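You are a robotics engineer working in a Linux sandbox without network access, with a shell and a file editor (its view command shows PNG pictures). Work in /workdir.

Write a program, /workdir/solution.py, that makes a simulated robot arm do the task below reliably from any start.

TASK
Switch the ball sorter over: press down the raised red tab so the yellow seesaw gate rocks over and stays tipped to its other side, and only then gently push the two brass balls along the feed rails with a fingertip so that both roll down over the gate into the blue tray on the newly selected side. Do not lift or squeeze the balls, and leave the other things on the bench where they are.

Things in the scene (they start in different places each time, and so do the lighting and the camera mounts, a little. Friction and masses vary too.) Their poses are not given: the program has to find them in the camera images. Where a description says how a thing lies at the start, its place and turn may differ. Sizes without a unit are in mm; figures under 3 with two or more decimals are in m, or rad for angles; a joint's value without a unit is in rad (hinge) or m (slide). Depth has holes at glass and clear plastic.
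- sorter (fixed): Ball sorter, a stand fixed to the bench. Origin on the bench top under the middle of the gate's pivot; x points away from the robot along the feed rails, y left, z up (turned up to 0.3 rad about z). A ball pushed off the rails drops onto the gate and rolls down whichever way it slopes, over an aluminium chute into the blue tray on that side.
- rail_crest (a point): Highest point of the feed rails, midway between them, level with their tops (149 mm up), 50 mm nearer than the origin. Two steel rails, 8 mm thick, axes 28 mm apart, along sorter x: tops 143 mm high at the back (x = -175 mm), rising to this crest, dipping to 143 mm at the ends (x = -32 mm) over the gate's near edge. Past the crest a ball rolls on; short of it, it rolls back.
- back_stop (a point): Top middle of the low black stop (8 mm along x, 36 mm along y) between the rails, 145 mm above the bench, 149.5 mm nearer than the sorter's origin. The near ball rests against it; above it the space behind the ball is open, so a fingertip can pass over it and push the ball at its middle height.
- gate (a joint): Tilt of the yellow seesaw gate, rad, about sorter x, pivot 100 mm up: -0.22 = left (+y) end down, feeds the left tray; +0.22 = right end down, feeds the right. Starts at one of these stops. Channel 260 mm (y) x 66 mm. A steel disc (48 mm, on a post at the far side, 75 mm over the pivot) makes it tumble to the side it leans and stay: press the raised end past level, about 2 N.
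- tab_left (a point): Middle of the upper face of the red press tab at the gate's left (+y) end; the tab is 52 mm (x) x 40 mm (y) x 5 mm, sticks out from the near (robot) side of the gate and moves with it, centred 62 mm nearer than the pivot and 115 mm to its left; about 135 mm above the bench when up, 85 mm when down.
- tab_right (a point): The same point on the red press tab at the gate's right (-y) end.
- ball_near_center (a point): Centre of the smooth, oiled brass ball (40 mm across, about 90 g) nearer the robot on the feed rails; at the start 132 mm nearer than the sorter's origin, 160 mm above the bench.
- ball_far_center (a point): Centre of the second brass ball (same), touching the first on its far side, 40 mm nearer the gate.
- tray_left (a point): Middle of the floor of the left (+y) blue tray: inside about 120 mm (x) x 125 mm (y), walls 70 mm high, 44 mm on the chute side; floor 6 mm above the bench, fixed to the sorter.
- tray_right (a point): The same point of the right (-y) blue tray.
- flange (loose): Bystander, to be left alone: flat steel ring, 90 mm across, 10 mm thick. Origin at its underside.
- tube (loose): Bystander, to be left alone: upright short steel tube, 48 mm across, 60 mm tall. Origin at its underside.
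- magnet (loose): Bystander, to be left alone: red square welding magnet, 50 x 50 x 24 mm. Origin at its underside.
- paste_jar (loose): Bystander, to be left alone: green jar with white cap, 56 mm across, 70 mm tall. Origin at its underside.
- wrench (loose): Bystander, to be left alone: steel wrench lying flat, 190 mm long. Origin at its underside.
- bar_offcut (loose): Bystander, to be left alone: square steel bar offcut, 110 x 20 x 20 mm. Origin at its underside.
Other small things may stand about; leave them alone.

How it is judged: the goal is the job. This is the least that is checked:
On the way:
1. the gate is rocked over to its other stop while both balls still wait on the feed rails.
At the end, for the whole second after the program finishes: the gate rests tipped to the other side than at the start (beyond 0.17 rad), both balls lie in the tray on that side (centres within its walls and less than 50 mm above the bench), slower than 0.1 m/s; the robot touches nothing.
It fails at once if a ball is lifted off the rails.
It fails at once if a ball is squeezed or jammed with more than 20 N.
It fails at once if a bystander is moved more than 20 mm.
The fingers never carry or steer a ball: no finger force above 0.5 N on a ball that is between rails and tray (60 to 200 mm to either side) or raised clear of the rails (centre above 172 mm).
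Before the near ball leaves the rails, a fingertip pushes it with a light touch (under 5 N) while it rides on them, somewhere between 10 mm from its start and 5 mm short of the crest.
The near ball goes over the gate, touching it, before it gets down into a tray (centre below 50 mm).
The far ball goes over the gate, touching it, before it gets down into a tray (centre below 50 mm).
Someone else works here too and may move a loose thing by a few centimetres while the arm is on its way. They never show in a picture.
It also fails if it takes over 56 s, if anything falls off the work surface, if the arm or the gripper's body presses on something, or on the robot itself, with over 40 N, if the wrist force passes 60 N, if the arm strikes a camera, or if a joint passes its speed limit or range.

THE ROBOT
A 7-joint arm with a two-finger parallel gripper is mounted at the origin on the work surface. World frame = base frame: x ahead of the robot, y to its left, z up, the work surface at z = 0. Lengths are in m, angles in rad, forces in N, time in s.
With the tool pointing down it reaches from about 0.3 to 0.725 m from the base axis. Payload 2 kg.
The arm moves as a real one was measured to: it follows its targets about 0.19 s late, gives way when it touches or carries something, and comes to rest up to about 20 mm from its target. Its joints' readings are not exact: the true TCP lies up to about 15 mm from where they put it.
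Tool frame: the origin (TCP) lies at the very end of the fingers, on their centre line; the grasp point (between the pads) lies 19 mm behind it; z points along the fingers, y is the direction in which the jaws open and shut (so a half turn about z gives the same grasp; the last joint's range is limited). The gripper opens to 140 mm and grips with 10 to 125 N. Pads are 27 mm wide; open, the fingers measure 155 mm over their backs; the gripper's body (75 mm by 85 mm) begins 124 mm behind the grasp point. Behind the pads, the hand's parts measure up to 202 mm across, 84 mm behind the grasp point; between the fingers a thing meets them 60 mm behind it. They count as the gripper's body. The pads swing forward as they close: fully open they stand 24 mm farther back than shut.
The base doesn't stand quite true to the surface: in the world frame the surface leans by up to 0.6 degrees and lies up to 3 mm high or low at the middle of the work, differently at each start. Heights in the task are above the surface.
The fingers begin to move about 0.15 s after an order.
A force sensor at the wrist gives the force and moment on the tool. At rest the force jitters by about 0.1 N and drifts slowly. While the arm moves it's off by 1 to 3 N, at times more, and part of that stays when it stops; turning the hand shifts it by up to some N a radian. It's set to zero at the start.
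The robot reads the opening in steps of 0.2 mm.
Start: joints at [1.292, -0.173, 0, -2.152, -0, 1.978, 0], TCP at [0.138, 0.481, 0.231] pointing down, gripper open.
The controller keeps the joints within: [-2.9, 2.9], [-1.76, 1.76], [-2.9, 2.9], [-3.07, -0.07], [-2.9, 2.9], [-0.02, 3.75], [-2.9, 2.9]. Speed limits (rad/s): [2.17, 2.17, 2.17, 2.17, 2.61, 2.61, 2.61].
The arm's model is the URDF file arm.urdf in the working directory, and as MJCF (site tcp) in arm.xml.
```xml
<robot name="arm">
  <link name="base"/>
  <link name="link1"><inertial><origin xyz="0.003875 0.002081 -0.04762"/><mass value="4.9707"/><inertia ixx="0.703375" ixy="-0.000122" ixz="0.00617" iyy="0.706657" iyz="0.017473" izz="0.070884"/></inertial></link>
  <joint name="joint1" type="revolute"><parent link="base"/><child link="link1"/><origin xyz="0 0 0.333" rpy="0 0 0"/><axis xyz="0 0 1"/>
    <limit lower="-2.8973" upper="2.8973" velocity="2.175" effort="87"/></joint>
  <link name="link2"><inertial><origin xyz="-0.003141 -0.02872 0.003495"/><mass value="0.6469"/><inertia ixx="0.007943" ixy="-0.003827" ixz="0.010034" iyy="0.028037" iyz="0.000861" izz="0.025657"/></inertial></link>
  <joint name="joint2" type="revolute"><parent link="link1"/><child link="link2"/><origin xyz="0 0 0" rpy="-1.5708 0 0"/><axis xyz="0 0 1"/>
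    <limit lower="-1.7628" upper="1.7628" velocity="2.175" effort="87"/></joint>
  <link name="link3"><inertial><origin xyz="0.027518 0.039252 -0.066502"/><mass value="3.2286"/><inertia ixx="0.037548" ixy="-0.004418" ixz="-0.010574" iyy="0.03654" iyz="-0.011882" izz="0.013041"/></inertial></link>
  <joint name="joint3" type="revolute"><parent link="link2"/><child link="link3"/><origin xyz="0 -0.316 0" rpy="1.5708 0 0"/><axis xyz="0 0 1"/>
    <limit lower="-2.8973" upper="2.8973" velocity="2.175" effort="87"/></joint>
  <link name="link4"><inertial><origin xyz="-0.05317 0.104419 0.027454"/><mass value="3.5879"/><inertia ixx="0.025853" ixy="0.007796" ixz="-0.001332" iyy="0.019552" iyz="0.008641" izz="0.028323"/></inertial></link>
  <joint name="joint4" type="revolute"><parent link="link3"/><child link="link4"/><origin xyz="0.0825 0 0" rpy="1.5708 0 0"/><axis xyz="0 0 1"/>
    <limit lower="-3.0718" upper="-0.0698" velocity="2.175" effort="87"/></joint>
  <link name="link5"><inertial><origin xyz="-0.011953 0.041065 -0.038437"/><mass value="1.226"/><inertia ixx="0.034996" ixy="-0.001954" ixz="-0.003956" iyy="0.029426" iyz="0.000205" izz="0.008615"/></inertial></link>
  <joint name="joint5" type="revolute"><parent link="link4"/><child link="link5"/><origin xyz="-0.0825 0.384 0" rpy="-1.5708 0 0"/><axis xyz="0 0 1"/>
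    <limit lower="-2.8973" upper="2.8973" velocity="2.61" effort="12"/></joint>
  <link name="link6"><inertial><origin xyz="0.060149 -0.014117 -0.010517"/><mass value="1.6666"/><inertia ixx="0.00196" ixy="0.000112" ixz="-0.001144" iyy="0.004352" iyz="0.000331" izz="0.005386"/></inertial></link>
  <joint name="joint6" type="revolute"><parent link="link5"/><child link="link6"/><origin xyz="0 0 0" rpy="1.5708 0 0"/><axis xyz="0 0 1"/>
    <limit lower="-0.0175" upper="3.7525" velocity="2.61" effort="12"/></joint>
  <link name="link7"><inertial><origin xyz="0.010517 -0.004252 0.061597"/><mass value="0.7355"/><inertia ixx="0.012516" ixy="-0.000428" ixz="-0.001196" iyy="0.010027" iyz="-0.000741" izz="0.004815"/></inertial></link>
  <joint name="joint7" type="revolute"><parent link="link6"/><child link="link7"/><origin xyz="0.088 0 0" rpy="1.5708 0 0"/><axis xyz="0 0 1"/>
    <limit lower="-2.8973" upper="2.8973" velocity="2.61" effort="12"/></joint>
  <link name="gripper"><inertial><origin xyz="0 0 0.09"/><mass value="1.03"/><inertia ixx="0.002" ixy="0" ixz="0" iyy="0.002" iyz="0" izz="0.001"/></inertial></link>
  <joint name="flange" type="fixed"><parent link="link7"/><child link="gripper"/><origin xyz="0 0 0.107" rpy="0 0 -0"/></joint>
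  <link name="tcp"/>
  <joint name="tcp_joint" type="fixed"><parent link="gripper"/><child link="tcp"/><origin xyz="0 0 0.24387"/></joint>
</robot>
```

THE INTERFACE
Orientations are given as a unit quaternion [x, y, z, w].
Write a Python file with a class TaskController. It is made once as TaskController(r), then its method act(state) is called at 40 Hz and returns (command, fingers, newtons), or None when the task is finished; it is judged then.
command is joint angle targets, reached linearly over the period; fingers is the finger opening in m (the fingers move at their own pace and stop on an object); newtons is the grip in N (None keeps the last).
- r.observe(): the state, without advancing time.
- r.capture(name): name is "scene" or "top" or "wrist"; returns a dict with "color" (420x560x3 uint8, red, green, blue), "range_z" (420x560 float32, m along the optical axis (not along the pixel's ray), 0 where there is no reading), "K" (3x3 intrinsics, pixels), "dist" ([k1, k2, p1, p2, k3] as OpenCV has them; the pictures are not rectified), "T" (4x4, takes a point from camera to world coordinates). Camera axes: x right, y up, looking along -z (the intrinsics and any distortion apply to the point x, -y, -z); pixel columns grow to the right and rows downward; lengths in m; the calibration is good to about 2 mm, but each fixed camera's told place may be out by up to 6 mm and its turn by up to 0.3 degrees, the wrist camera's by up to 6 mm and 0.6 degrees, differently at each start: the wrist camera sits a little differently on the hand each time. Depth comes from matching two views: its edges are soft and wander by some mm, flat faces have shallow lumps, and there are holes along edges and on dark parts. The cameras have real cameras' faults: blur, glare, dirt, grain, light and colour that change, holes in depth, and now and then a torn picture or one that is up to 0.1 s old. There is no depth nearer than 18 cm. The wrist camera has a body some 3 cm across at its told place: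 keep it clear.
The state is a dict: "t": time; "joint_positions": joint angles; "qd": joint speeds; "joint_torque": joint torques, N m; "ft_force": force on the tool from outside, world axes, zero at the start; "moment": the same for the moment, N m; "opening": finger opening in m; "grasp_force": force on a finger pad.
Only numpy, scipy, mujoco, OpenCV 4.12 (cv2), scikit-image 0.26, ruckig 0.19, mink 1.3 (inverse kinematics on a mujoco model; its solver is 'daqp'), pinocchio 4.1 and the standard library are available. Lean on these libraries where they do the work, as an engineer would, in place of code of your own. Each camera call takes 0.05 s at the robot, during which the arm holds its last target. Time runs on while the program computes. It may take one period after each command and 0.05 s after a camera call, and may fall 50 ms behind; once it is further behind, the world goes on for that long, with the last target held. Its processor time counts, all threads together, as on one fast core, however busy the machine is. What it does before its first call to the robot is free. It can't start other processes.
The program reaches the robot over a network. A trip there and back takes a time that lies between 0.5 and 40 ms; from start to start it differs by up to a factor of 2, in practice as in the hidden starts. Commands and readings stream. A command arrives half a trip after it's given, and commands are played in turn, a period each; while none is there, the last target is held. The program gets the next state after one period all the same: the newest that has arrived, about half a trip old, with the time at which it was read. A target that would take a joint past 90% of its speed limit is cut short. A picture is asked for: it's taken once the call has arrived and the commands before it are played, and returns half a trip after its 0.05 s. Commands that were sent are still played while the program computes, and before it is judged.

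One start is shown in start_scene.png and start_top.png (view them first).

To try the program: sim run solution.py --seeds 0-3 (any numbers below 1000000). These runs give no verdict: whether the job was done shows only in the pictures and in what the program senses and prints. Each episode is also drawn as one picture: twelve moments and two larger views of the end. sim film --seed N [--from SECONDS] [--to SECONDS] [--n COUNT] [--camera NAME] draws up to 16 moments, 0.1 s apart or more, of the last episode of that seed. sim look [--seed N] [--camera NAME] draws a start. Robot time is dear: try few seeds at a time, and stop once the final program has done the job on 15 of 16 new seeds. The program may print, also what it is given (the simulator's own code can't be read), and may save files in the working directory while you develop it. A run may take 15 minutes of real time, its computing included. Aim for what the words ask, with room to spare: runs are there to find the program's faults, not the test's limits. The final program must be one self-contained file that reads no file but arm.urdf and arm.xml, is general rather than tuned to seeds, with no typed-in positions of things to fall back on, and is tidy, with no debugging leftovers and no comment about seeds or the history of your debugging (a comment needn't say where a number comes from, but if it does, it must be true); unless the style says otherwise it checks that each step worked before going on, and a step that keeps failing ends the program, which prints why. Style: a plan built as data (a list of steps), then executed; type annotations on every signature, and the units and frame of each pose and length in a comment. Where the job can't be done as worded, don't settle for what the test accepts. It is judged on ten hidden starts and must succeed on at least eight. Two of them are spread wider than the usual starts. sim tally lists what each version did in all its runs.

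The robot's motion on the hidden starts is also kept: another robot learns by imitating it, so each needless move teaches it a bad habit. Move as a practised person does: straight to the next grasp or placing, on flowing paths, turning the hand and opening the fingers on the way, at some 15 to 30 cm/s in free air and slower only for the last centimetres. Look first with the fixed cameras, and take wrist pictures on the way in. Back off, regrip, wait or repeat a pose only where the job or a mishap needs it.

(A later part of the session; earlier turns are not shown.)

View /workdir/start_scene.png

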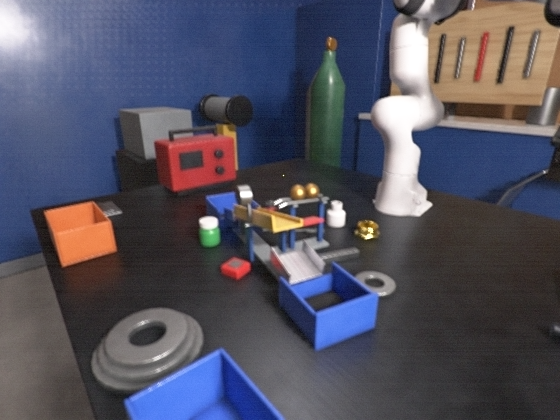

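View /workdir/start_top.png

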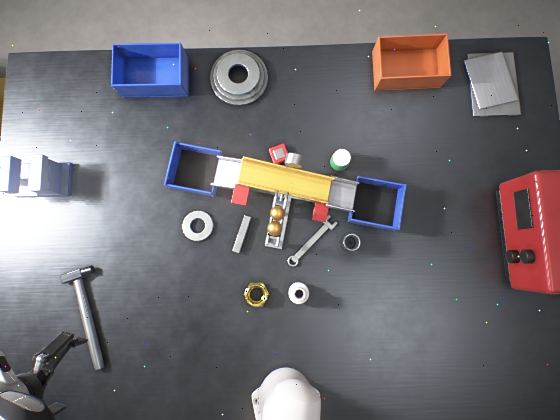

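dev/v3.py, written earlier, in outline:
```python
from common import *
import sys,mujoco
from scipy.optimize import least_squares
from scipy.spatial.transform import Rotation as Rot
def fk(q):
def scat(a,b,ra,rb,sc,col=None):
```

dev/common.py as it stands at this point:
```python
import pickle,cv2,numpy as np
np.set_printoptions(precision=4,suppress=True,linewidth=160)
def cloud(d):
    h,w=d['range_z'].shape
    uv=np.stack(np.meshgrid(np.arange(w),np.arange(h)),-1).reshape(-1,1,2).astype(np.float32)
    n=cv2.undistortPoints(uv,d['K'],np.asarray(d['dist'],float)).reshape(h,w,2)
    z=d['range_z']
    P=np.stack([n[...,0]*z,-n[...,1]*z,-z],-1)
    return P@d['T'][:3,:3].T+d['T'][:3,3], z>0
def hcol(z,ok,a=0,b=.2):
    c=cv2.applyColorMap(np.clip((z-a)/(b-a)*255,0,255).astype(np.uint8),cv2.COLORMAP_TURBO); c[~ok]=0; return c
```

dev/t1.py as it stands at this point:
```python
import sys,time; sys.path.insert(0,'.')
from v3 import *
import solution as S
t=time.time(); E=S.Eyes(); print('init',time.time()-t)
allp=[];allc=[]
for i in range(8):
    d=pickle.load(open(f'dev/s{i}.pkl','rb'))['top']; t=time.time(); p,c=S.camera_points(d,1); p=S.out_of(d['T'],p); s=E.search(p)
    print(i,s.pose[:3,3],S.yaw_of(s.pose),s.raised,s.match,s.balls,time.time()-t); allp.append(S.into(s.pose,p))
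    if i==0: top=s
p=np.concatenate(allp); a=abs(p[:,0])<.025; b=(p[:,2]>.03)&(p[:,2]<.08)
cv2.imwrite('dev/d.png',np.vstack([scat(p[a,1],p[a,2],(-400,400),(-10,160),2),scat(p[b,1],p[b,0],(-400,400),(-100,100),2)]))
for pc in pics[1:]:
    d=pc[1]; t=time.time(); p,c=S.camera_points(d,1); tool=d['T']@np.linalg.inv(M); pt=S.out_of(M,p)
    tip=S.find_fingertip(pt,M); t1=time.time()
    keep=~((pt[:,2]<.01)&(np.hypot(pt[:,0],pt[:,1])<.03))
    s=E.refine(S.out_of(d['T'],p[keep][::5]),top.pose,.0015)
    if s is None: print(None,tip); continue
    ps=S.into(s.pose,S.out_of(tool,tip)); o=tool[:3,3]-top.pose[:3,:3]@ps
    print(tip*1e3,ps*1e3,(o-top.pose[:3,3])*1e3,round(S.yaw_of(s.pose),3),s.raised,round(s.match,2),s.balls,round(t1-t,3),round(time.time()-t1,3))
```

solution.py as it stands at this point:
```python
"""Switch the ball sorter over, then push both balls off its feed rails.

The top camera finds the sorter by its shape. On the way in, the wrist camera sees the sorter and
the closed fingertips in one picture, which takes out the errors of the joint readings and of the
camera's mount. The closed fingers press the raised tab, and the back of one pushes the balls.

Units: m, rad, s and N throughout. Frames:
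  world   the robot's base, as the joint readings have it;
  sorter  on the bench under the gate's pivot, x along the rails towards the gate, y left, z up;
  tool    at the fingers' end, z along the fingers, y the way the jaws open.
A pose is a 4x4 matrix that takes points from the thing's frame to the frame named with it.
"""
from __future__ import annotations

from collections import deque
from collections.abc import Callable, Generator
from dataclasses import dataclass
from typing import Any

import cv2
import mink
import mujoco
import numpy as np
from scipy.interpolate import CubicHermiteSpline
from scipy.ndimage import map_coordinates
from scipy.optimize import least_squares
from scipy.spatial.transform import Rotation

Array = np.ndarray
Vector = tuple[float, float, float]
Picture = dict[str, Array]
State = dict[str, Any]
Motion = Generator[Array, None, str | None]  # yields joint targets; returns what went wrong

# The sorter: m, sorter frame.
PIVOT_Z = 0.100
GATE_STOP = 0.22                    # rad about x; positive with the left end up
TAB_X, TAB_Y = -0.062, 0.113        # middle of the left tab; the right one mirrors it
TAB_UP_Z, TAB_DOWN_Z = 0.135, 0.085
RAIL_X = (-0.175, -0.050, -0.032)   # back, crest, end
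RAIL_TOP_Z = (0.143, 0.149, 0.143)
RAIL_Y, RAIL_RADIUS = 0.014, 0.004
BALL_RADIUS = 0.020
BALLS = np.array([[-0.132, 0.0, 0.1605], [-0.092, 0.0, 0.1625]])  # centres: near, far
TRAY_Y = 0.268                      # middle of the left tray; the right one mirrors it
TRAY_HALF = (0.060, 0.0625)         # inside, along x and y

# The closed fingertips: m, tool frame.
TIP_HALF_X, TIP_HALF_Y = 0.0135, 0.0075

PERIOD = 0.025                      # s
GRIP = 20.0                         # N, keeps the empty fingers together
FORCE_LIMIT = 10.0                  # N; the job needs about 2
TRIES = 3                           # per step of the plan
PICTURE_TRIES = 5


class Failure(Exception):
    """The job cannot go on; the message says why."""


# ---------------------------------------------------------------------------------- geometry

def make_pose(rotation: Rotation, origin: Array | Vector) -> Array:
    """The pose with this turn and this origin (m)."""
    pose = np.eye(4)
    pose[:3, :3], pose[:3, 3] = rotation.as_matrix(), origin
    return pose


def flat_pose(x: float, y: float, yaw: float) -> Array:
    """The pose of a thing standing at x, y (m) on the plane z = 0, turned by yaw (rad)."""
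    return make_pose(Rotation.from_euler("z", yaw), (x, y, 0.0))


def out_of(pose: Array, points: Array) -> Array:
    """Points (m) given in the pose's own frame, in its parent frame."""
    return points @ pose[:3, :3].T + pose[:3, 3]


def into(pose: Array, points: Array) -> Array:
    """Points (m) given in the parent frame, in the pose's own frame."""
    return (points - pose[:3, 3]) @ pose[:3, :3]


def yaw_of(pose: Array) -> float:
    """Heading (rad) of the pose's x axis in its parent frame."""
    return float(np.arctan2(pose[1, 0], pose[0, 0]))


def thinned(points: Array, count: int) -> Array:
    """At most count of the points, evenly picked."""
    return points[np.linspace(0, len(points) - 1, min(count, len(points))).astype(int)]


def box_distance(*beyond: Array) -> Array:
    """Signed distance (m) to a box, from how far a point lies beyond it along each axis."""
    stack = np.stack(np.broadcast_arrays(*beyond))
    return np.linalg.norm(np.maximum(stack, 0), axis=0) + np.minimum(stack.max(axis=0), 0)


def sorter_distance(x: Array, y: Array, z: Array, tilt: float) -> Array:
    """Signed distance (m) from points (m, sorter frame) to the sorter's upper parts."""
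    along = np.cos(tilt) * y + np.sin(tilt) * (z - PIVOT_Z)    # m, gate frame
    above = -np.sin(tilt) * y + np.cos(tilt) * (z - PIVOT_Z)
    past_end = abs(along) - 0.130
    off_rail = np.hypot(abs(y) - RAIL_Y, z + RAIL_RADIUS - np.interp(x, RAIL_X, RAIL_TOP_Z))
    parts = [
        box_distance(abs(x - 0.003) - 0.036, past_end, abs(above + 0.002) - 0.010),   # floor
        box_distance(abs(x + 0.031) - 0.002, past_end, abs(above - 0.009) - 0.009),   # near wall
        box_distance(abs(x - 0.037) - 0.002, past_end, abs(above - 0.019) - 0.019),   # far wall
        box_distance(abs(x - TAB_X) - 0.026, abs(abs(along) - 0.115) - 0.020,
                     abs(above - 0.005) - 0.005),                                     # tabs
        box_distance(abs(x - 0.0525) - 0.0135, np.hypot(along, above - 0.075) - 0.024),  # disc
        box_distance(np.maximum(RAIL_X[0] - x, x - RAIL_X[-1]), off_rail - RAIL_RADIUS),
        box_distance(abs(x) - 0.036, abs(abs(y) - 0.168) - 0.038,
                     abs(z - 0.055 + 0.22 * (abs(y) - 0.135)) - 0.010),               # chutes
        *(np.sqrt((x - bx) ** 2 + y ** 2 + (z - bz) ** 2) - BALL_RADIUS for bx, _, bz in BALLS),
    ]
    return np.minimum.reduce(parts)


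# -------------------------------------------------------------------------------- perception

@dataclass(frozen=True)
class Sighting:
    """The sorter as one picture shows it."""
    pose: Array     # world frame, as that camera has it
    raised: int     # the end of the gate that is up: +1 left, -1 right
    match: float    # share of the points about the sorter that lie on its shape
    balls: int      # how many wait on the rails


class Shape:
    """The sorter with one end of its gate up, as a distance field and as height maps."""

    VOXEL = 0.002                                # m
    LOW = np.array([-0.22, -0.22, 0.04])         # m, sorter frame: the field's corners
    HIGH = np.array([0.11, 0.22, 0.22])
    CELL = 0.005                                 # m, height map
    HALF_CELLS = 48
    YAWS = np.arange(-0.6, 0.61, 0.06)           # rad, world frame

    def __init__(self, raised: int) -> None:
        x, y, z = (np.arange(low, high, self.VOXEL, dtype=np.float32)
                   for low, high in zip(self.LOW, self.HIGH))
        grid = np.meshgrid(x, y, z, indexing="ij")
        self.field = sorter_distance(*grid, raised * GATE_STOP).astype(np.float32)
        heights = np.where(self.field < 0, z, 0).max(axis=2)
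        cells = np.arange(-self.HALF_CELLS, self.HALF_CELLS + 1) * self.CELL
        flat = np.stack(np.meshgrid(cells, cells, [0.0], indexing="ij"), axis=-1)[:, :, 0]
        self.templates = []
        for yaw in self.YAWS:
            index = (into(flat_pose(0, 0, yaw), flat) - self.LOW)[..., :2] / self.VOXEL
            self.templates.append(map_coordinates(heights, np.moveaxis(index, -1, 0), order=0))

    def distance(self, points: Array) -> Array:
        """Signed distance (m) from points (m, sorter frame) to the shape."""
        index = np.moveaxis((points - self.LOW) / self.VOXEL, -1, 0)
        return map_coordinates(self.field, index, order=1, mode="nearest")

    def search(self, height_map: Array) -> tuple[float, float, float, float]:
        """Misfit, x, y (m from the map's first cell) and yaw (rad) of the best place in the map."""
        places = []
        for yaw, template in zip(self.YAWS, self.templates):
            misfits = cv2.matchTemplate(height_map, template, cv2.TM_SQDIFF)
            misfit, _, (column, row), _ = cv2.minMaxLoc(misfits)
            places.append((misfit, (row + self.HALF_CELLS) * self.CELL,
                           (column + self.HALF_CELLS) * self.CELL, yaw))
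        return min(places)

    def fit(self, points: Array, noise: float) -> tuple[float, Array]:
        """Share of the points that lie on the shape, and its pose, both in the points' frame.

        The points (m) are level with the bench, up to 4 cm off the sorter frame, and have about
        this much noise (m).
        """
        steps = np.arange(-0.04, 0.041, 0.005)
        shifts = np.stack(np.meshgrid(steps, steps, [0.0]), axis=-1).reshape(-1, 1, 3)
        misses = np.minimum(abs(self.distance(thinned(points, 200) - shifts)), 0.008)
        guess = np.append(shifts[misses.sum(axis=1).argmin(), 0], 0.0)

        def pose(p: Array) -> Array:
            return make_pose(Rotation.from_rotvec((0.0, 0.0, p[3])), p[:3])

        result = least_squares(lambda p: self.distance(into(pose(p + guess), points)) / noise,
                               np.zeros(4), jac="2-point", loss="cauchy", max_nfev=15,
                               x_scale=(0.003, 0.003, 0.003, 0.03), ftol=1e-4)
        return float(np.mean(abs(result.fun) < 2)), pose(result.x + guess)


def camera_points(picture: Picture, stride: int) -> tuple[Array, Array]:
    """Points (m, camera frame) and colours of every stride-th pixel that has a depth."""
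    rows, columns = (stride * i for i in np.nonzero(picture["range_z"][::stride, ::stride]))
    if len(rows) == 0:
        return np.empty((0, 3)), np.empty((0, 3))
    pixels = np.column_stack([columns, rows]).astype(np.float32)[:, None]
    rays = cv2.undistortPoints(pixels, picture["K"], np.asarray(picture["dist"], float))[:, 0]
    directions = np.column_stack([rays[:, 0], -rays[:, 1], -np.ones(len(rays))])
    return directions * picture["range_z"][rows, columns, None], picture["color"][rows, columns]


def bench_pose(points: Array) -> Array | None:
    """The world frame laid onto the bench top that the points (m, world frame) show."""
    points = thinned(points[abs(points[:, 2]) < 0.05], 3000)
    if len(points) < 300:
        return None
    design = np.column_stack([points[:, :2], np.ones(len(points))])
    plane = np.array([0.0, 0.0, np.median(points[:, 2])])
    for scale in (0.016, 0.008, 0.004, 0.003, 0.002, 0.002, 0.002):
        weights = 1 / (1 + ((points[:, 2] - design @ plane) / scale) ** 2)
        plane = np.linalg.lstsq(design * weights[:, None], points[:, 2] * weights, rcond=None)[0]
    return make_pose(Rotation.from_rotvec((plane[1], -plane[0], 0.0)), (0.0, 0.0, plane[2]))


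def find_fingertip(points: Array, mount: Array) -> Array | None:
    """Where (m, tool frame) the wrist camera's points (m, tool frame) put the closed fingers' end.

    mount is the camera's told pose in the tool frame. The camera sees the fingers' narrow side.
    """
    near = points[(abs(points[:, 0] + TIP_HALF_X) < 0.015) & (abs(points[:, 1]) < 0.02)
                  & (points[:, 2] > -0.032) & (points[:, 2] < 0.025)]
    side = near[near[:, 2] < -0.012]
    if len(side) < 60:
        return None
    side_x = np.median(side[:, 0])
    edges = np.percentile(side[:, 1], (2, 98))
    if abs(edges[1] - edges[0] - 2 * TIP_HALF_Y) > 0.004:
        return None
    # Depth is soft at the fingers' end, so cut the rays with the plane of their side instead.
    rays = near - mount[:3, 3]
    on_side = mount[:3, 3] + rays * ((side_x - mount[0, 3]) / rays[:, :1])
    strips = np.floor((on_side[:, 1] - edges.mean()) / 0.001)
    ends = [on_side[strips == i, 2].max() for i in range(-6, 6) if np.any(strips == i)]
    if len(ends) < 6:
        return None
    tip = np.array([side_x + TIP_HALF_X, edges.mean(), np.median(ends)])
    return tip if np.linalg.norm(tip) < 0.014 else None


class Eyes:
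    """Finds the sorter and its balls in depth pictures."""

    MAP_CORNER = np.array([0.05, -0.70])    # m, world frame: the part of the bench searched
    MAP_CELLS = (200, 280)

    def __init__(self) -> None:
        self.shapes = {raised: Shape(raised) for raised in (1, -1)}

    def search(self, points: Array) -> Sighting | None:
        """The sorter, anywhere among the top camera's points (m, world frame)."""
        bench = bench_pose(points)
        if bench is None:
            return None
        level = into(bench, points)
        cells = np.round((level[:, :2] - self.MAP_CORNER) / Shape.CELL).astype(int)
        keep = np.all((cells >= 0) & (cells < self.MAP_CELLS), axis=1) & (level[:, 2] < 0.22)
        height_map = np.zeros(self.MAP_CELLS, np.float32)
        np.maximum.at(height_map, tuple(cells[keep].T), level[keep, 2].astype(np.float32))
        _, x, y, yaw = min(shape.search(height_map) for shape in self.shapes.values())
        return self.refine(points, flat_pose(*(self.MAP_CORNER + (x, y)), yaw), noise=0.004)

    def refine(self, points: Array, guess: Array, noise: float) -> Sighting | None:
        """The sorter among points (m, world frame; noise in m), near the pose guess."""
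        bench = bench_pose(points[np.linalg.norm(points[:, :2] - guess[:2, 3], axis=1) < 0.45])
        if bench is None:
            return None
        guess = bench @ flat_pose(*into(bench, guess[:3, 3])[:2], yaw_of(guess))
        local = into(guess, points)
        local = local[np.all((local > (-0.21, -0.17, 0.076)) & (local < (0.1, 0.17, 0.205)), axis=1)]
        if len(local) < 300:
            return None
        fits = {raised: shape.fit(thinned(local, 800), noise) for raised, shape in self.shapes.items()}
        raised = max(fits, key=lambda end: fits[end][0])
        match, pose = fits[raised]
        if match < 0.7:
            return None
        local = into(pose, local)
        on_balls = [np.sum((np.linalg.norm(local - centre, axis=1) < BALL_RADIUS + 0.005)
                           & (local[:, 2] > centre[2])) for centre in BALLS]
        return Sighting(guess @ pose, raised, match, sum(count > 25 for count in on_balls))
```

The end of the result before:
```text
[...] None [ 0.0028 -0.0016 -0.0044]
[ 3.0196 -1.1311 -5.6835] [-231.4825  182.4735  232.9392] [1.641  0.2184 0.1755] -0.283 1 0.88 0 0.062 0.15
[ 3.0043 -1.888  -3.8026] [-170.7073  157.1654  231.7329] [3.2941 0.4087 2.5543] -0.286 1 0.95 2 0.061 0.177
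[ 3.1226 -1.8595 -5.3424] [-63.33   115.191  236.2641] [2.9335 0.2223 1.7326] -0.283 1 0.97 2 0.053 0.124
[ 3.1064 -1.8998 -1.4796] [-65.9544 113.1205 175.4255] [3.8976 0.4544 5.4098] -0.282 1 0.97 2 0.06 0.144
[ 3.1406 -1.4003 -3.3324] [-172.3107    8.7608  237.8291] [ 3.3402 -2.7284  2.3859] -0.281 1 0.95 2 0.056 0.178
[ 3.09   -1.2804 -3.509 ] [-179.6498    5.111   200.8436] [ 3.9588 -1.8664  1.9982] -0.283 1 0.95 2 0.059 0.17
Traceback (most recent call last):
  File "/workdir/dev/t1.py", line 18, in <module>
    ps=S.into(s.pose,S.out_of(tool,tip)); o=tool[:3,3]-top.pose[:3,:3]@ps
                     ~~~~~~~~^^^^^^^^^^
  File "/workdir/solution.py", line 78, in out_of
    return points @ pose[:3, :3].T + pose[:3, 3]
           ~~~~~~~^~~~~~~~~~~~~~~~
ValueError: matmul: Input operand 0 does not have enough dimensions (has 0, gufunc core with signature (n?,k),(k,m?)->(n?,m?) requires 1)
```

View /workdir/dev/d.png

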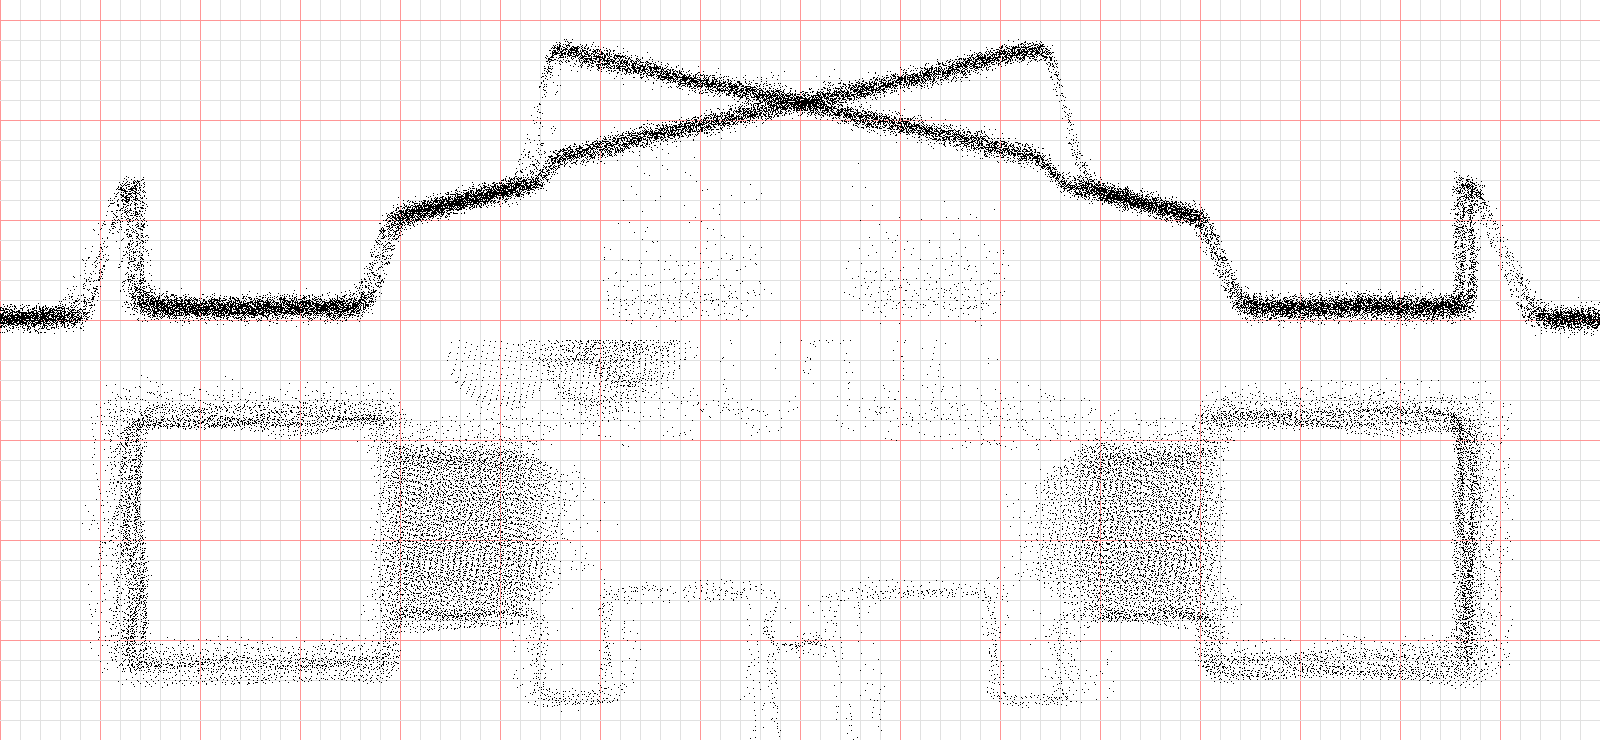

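```bash
cd /workdir; python - <<'E'
s=open('solution.py').read()
a=s.index('    def distance(self, points'); b=s.index('    def search(self, height_map')
s=s[:a]+'''    def distance(self, points: Array, order: int = 1) -> Array:
        """Signed distance (m) from points (m, sorter frame), interpolated to this order."""
        index = np.moveaxis((points - self.LOW) / self.VOXEL, -1, 0)
        return map_coordinates(self.field, index, order=order, mode="nearest")

'''+s[b:]
a=s.index('    def fit(self, points'); b=s.index('def bench_pose')
s=s[:a]+'''    def slide(self, points: Array) -> tuple[float, Vector]:
        """Misfit and shift (m) of the best place for points (m) up to 4 cm off the sorter frame."""
        steps = np.arange(-0.042, 0.043, 0.006)
        shifts = np.stack(np.meshgrid(steps, steps, [0.0]), axis=-1).reshape(-1, 1, 3)
        misfits = np.minimum(abs(self.distance(points - shifts, order=0)), 0.008).mean(axis=1)
        return misfits.min(), tuple(shifts[misfits.argmin(), 0])

    def fit(self, points: Array, shift: Vector, noise: float) -> tuple[float, Array]:
        """Share of the points (m; noise in m) on the shape, and its pose in their frame."""
        def pose(change: Array) -> Array:
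            return make_pose(Rotation.from_rotvec((0.0, 0.0, change[3])), change[:3] + shift)

        def misfits(change: Array) -> Array:
            return self.distance(into(pose(change), points)) / noise

        result = least_squares(misfits, np.zeros(4), loss="cauchy", ftol=1e-3, max_nfev=12,
                               x_scale=(0.003, 0.003, 0.003, 0.03))
        return float(np.mean(abs(result.fun) < 2)), pose(result.x)


def camera_points(picture: Picture, window: tuple[slice, slice]) -> Array:
    """Points (m, camera frame) of the pixels in the window that have a depth."""
    depth = picture["range_z"]
    rows, columns = np.meshgrid(np.arange(depth.shape[0])[window[0]],
                                np.arange(depth.shape[1])[window[1]], indexing="ij")
    valid = depth[window] > 0
    if not valid.any():
        return np.empty((0, 3))
    pixels = np.column_stack([columns[valid], rows[valid]]).astype(np.float32)[:, None]
    rays = cv2.undistortPoints(pixels, picture["K"], np.asarray(picture["dist"], float))[:, 0]
    directions = np.column_stack([rays[:, 0], -rays[:, 1], -np.ones(len(rays))])
    return directions * depth[window][valid, None]


def pixels_of(picture: Picture, points: Array) -> Array:
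    """Column and row of points (m, camera frame)."""
    pixels, _ = cv2.projectPoints(points.reshape(-1, 3) * (1, -1, -1), np.zeros(3), np.zeros(3),
                                  picture["K"], np.asarray(picture["dist"], float))
    return pixels.reshape(*points.shape[:-1], 2)


def window_about(picture: Picture, point: Array, half: int) -> tuple[slice, slice]:
    """The pixels up to half a window's width from a point (m, camera frame)."""
    column, row = pixels_of(picture, point).astype(int)
    return np.s_[max(row - half, 0):max(row + half, 0), max(column - half, 0):max(column + half, 0)]


'''+s[b:]
s=s.replace('''def find_fingertip(points: Array, mount: Array) -> Array | None:
    """Where (m, tool frame) the wrist camera's points (m, tool frame) put the closed fingers' end.
''','''def find_fingertip(picture: Picture, mount: Array) -> Array | None:
    """Where (m, tool frame) a wrist picture puts the end of the closed fingers.
''').replace('''    near = points[(abs(points[:, 0] + TIP_HALF_X)''','''    window = window_about(picture, into(mount, np.array([-TIP_HALF_X, 0.0, -0.015])), 45)
    points = out_of(mount, camera_points(picture, window))
    near = points[(abs(points[:, 0] + TIP_HALF_X)''')
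s=s.replace('''        fits = {raised: shape.fit(thinned(local, 800), noise) for raised, shape in self.shapes.items()}
        raised = max(fits, key=lambda end: fits[end][0])
        match, pose = fits[raised]
''','''        _, shift, raised = min((*shape.slide(thinned(local, 200)), raised)
                               for raised, shape in self.shapes.items())
        match, pose = self.shapes[raised].fit(thinned(local, 800), shift, noise)
''').replace("thinned(points[abs(points[:, 2]) < 0.05], 3000)","thinned(points[abs(points[:, 2]) < 0.05], 2000)")
s+='''

# ------------------------------------------------------------------------------------ motion

class Arm:
    """Leads the fingertip, pointing down, and takes out the arm's sag and friction error."""

    DELAY, LAG = 0.09, 0.11     # s: the arm follows like a delay and a first-order lag
    GAIN = 3.0                  # 1/s
    MAX_TRIM = 0.025            # m

    def __init__(self) -> None:
        model = mujoco.MjModel.from_xml_path("arm.xml")
        self.commanded, self.measured = mink.Configuration(model), mink.Configuration(model)
        self.tool_task = mink.FrameTask("tcp", "site", position_cost=1.0, orientation_cost=1.0)
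        self.elbow_task = mink.PostureTask(model, cost=[0, 0, 0.05, 0, 0, 0, 0])
        self.limits = [mink.ConfigurationLimit(model, min_distance_from_limits=0.05)]

    def start(self, state: State) -> None:
        """Take over the arm where it stands."""
        self.commanded.update(state["joint_positions"])
        self.elbow_task.set_target(state["joint_positions"])
        tool = self.tool_pose(state)
        self.target = tool[:3, 3]                # m, world frame
        self.velocity = np.zeros(3)              # m/s, world frame
        self.yaw = yaw_of(tool)                  # rad, world frame
        self.expected = self.target.copy()       # m, world frame: where a true arm would be now
        self.trim = np.zeros(3)                  # m, world frame: added to the target
        self.time = state["t"]
        self.sent = deque([(self.time, self.target)], maxlen=20)

    def tool_pose(self, state: State) -> Array:
        """The tool's pose in the world frame."""
        self.measured.update(state["joint_positions"])
        return self.measured.get_transform_frame_to_world("tcp", "site").as_matrix()

    def command(self, state: State, target: Array, velocity: Array, yaw: float) -> Array:
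        """Joint targets for a fingertip target (m, m/s) and a hand yaw (rad), world frame."""
        elapsed, self.time = state["t"] - self.time, state["t"]
        due = [sent for time, sent in self.sent if time <= self.time - self.DELAY]
        if due:
            self.expected += (due[-1] - self.expected) * (1 - np.exp(-elapsed / self.LAG))
        error = self.expected - self.tool_pose(state)[:3, 3]
        self.trim = np.clip(self.trim + self.GAIN * min(elapsed, PERIOD) * error,
                            -self.MAX_TRIM, self.MAX_TRIM)
        self.target, self.velocity, self.yaw = target, velocity, yaw
        self.sent.append((self.time, target))
        pose = make_pose(Rotation.from_euler("xz", (np.pi, yaw)), target + self.trim)
        self.tool_task.set_target(mink.SE3.from_matrix(pose))
        for _ in range(2):
            speeds = mink.solve_ik(self.commanded, [self.tool_task, self.elbow_task], PERIOD,
                                   "daqp", damping=1e-5, limits=self.limits)
            self.commanded.integrate_inplace(speeds, PERIOD)
        return self.commanded.q


# -------------------------------------------------------------------------------------- plan

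@dataclass(frozen=True)
class Move:
    """A smooth stretch of the fingertip's path, on from wherever and however it is moving."""
    goal: Vector                    # m, sorter frame
    speed: float                    # m/s, mean
    velocity: Vector = (0, 0, 0)    # m/s, sorter frame, on passing the goal
    arrive: bool = False            # let the arm catch up before going on


@dataclass(frozen=True)
class Step:
    """Moves, the check that they worked, and the way back to their start if they did not."""
    name: str
    moves: list[Move]
    check: Callable[[], str | None]     # says what is wrong, if anything
    way_back: list[Move]


class TaskController:
    """Looks, builds the plan and carries it out."""

    SAFE_Z = 0.21       # m, sorter frame: above the balls and the gate's disc

    def __init__(self, r: Any) -> None:
        self.robot = r
        self.eyes = Eyes()
        self.arm = Arm()
        self.fingertips: list[Array] = []    # m, tool frame, as the wrist pictures put it
        self.program = self.run()

    def act(self, state: State) -> tuple[Array, float, float] | None:
        self.state = state
        try:
            joints = next(self.program, None)
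        except Failure as failure:
            print(f"Stopped: {failure}")
            return None
        return None if joints is None else (joints, 0.0, GRIP)

    def make_plan(self) -> list[Step]:
        """The job. Places are in m and velocities in m/s, in the sorter frame."""
        side = self.first_sight.raised
        tab_x, tab_y = TAB_X - 0.002, side * TAB_Y
        heading = np.array([tab_x, tab_y]) - into(self.frame, self.arm.target)[:2]
        hx, hy = heading / np.linalg.norm(heading)
        near_tab = (tab_x - 0.07 * hx, tab_y - 0.07 * hy, 0.225)
        over_tab = (tab_x, tab_y, self.SAFE_Z)
        behind_x = BALLS[0, 0] - BALL_RADIUS - TIP_HALF_Y - 0.014
        over_stop = (behind_x - 0.004, 0.0, 0.198)
        past_crest_x = RAIL_X[1] - BALL_RADIUS - TIP_HALF_Y + 0.012
        return [
            Step("reach the raised tab",
                 [Move(near_tab, 0.22, (0.15 * hx, 0.15 * hy, -0.02))],
                 self.check_ready, [Move(over_tab, 0.1, arrive=True)]),
            Step("press the tab",
                 [Move((tab_x, tab_y, TAB_UP_Z + 0.012), 0.13, (0, 0, -0.06)),
                  Move((tab_x, tab_y, TAB_DOWN_Z + 0.008), 0.05, arrive=True),
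                  Move((tab_x - 0.04, 0.85 * tab_y, 0.170), 0.14, (-0.13, -0.08 * side, 0.12)),
                  Move(over_stop, 0.15, (0, -0.03 * side, -0.04))],
                 self.check_switched, [Move(over_tab, 0.15, (0, 0, -0.05))]),
            Step("push the balls",
                 [Move((behind_x, 0.0, BALLS[0, 2] - 0.001), 0.055, (0.035, 0, 0)),
                  Move((past_crest_x, 0.0, RAIL_TOP_Z[1] + 0.013), 0.045, (0.045, 0, 0)),
                  Move((past_crest_x + 0.012, 0.0, self.SAFE_Z), 0.08, arrive=True)],
                 self.check_rails_empty, [Move(over_stop, 0.12, arrive=True)]),
        ]

    def run(self) -> Motion:
        self.survey()
        for step in self.make_plan():
            yield from self.carry_out(step)
        yield from self.watch_tray()

    def carry_out(self, step: Step) -> Motion:
        for attempt in range(1, TRIES + 1):
            problem = (yield from self.follow(step.moves)) or step.check()
            if problem is None:
                return None
            print(f"{step.name}, try {attempt}: {problem}")
            yield from self.rise()
            if attempt < TRIES:
                blocked = yield from self.follow(step.way_back)
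                if blocked:
                    yield from self.rise()
                    raise Failure(f"cannot go back to {step.name}: {blocked}")
        raise Failure(f"could not {step.name}: {problem}")

    def follow(self, moves: list[Move]) -> Motion:
        """Make the moves, and break off at a force that the job does not call for."""
        calm = self.state["ft_force"]
        for move in moves:
            for joints in self.travel(move):
                yield joints
                force = np.linalg.norm(self.state["ft_force"] - calm)
                if force > FORCE_LIMIT:
                    self.arm.start(self.state)
                    return f"the hand met {force:.0f} N"
        return None

    def rise(self) -> Motion:
        """Go straight up, clear of the sorter."""
        x, y, z = into(self.frame, self.arm.target)
        yield from self.travel(Move((x, y, max(z, self.SAFE_Z)), 0.12, arrive=True))

    def travel(self, move: Move) -> Motion:
        """One move. The hand turns on the way until the jaws open along the rails."""
        arm = self.arm
        goal = out_of(self.frame, np.array(move.goal))      # m, world frame
        yaw = yaw_of(self.frame) + np.pi / 2                # rad, world frame
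        periods = max(12, round(np.linalg.norm(goal - arm.target) / move.speed / PERIOD))
        path = CubicHermiteSpline(
            [0.0, periods * PERIOD], [[*arm.target, arm.yaw], [*goal, yaw]],
            [[*arm.velocity, 0.0], [*(self.frame[:3, :3] @ move.velocity), 0.0]])
        for time in np.arange(1, periods + 1) * PERIOD:
            yield arm.command(self.state, path(time)[:3], path(time, 1)[:3], path(time)[3])
        for _ in range(20 if move.arrive else 0):
            if np.linalg.norm(arm.tool_pose(self.state)[:3, 3] - goal) < 0.005:
                break
            yield arm.command(self.state, goal, np.zeros(3), yaw)

    def survey(self) -> None:
        """Find the sorter with the top camera, and read where the wrist camera sits on the hand."""
        for _ in range(PICTURE_TRIES):
            picture = self.robot.capture("top")
            sight = self.eyes.search(out_of(picture["T"], camera_points(picture, np.s_[:, :])))
            if sight is not None:
                break
        else:
            raise Failure("the top camera does not show the sorter")
        self.first_sight = sight
        self.frame = sight.pose.copy()       # the sorter's pose, world frame
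        camera = self.robot.capture("wrist")["T"]
        self.state = self.robot.observe()
        self.mount = np.linalg.inv(self.arm.tool_pose(self.state)) @ camera    # tool frame
        self.arm.start(self.state)

    def look(self, find_tip: bool) -> Sighting:
        """Take a wrist picture, and place the sorter by where it lies from the fingertip."""
        for _ in range(PICTURE_TRIES):
            picture = self.robot.capture("wrist")
            tip = find_fingertip(picture, self.mount) if find_tip else None
            if tip is not None:
                self.fingertips.append(tip)
            tool = picture["T"] @ np.linalg.inv(self.mount)      # world frame
            points = out_of(self.mount, camera_points(picture, np.s_[::4, ::4]))
            on_hand = (points[:, 2] < 0.01) & (np.hypot(points[:, 0], points[:, 1]) < 0.03)
            sight = self.eyes.refine(out_of(tool, points[~on_hand]), self.frame, noise=0.0015)
            if sight is not None and self.fingertips:
                tip_place = into(sight.pose, out_of(tool, np.median(self.fingertips, axis=0)))
                self.frame[:3, 3] = tool[:3, 3] - self.frame[:3, :3] @ tip_place
                return sight
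        raise Failure("the wrist camera does not show both the sorter and the fingertips")

    def check_ready(self) -> str | None:
        if self.look(find_tip=True).raised != self.first_sight.raised:
            return "the tab is not raised"
        return None

    def check_switched(self) -> str | None:
        if self.look(find_tip=True).raised == self.first_sight.raised:
            return "the gate has not rocked over"
        return None

    def check_rails_empty(self) -> str | None:
        sight = self.look(find_tip=False)
        return f"{sight.balls} of the balls still on the rails" if sight.balls else None

    def watch_tray(self) -> Motion:
        for i in range(8):
            self.robot.capture("top")
            for _ in range(10):
                yield self.arm.commanded.q
'''
open('solution.py','w').write(s)
E
cat > dev/t1.py <<'E'
import sys,time; sys.path.insert(0,'.')
from v3 import *
import solution as S
from scipy.ndimage import map_coordinates
t=time.time(); E=S.Eyes(); print('init',time.time()-t)
def coledge(d,M,tip):
    ys,zs=np.meshgrid(tip[1]+np.linspace(-.006,.006,13),np.arange(-.012,.0121,.0005))
    px=S.pixels_of(d,S.into(M,np.stack([ys*0+tip[0]-.0135,ys,zs],-1)))
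    pr=np.stack([map_coordinates(d['color'][...,k].astype(float),[px[...,1],px[...,0]],order=1).mean(1) for k in range(3)],1)
    g=np.linalg.norm(pr[4:]-pr[:-4],axis=1); w=np.maximum(g-g.max()*.7,0); return round((w@zs[2:-2,0])/w.sum()*1e3,1),round(g.max())
if __name__=='__main__':
  for i in range(8):
    d=pickle.load(open(f'dev/s{i}.pkl','rb'))['top']; t=time.time(); p=S.out_of(d['T'],S.camera_points(d,np.s_[:,:])); s=E.search(p)
    print(i,s.pose[:3,3],S.yaw_of(s.pose),s.raised,s.match,s.balls,time.time()-t)
    if i==0: top=s
  for pc in pics[1:]:
    d=pc[1]; t=time.time(); tool=d['T']@np.linalg.inv(M)
    tip=S.find_fingertip(d,M); t1=time.time(); pt=S.out_of(M,S.camera_points(d,np.s_[::4,::4]))
    keep=~((pt[:,2]<.01)&(np.hypot(pt[:,0],pt[:,1])<.03))
    s=E.refine(S.out_of(tool,pt[keep]),top.pose,.0015)
    if s is None or tip is None: print(s,tip); continue
    ps=S.into(s.pose,S.out_of(tool,np.array([.003,-.0015,-.004]))); o=tool[:3,3]-top.pose[:3,:3]@ps
    print(tip*1e3,ps*1e3,(o-top.pose[:3,3])*1e3,round(S.yaw_of(s.pose),3),s.raised,round(s.match,2),s.balls,round(t1-t,3),round(time.time()-t1,3),coledge(d,M,tip))
E
OMP_NUM_THREADS=1 python dev/t1.py
cat > dev/wrap.py <<'E'

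import pickle as _p, time as _t, os as _o
_Base=TaskController
class _R:
    def __init__(s,r,pics): s.r=r; s.pics=pics
    def observe(s): return s.r.observe()
    def capture(s,n):
        d=s.r.capture(n); s.pics.append((n,d,s.owner.state['t'])); return d
class TaskController(_Base):
    def __init__(s,r):
        s.pics=[]; s.log=[]; s.looks=[]; R=_R(r,s.pics); R.owner=s; super().__init__(R)
    def look(s,*a,**k):
        g=super().look(*a,**k)
        print(f"look t={s.state['t']:.2f} n={len(s.pics)} match={g.match:.2f} raised={g.raised} balls={g.balls} dyaw={yaw_of(g.pose)-yaw_of(s.frame):.3f} shift",((s.frame-s.first_sight.pose)[:3,3]*1e3).round(1),'tip',(s.fingertips[-1]*1e3).round(1))
        return g
    def act(s,st):
        o=super().act(st)
        if o is None:
            print('sorter',s.first_sight.pose[:3,3].round(3),round(yaw_of(s.frame),2),s.first_sight.raised)
            _p.dump((s.log,s.pics,s.first_sight.pose,s.first_sight.raised,s.mount),open('/workdir/dev/last.pkl','wb'))
        else: s.log.append((st,o[0].copy(),s.arm.target.copy(),s.arm.trim.copy(),s.frame.copy(),s.arm.tool_pose(st)[:3,3].copy()))
        return o
E
cat > dev/go.sh <<'E'
cd /workdir; cat solution.py dev/wrap.py > dev/logged.py
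for s in "$@"; do sim run dev/logged.py --seeds $s | grep -v '^1 run'; mv dev/last.pkl dev/r$s.pkl; done
E
cat > dev/tr.py <<'E'
from common import *
import sys
log=pickle.load(open(f'dev/r{sys.argv[1]}.pkl','rb'))[0]
for i in range(1,len(log)-1,int(sys.argv[2])):
    st,q,tg,trim,F,x=log[i]; f=lambda p:((p-F[:3,3])@F[:3,:3]*1e3).round(1)
    v=np.linalg.norm(log[i+1][5]-log[i-1][5])/(log[i+1][0]['t']-log[i-1][0]['t'])
    print(f"{st['t']:.2f} v={v:.2f}",f(tg),f(x),(trim*1e3).round(1),st['ft_force'].round(1))
E
```

```text
init 5.201537609100342
0 [ 0.6093 -0.0306  0.0033] -0.2995492604906712 1 0.9225 2 0.30089330673217773
1 [ 0.5858  0.04   -0.0069] 0.28109120898002354 -1 0.92 2 0.303070068359375
2 [ 0.5557 -0.1423  0.0003] -0.2548077806944717 1 0.93625 2 0.2827951908111572
3 [ 0.6451 -0.0163 -0.002 ] 0.05711987128431878 -1 0.93 2 0.2702808380126953
4 [ 0.6661 -0.0669 -0.0051] -0.2675969061598527 1 0.91125 2 0.27228522300720215
5 [ 0.5813  0.1188 -0.0026] -0.12445660782561804 -1 0.9175 2 0.2720773220062256
6 [0.5807 0.0288 0.0006] -0.07166280711937897 1 0.93375 2 0.27141904830932617
7 [0.6158 0.1121 0.0011] -0.16171351927621705 -1 0.9175 2 0.272993803024292
None [ 0.0028 -0.0016 -0.0044]
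[ 3.0196 -1.1311 -5.6835] [-232.0325  180.3318  230.8355] [3.7638 2.1971 2.4182] -0.284 1 0.87 0 0.003 0.043 (np.float64(-3.0), 116)
[ 3.0043 -1.888  -3.8026] [-170.2098  157.3621  231.9268] [3.5445 0.2664 2.4595] -0.285 1 0.94 2 0.003 0.046 (np.float64(-4.7), 122)
[ 3.1226 -1.8595 -5.3424] [-63.0969 114.9395 234.7903] [3.2762 0.0462 3.245 ] -0.284 1 0.97 2 0.003 0.053 (np.float64(-2.5), 96)
[ 3.1064 -1.8998 -1.4796] [-65.2793 113.0046 177.9127] [3.7747 0.3796 2.961 ] -0.282 1 0.97 2 0.003 0.049 (np.float64(-2.9), 69)
[ 3.1406 -1.4003 -3.3324] [-172.0281    8.3252  238.6046] [ 3.3965 -2.1452  1.5429] -0.282 1 0.94 2 0.003 0.084 (np.float64(-0.3), 71)
[ 3.09   -1.2804 -3.509 ] [-179.6158    5.2454  201.3361] [ 4.0887 -1.8272  1.4321] -0.283 1 0.95 2 0.005 0.073 (np.float64(-3.1), 60)
Sighting(pose=array([[ 0.9608,  0.276 , -0.0271,  0.6193],
       [-0.2759,  0.9612,  0.0073, -0.0293],
       [ 0.0281,  0.0004,  0.9996,  0.0123],
       [ 0.    ,  0.    ,  0.    ,  1.    ]]), raised=1, match=0.96, balls=np.int64(2)) None
```

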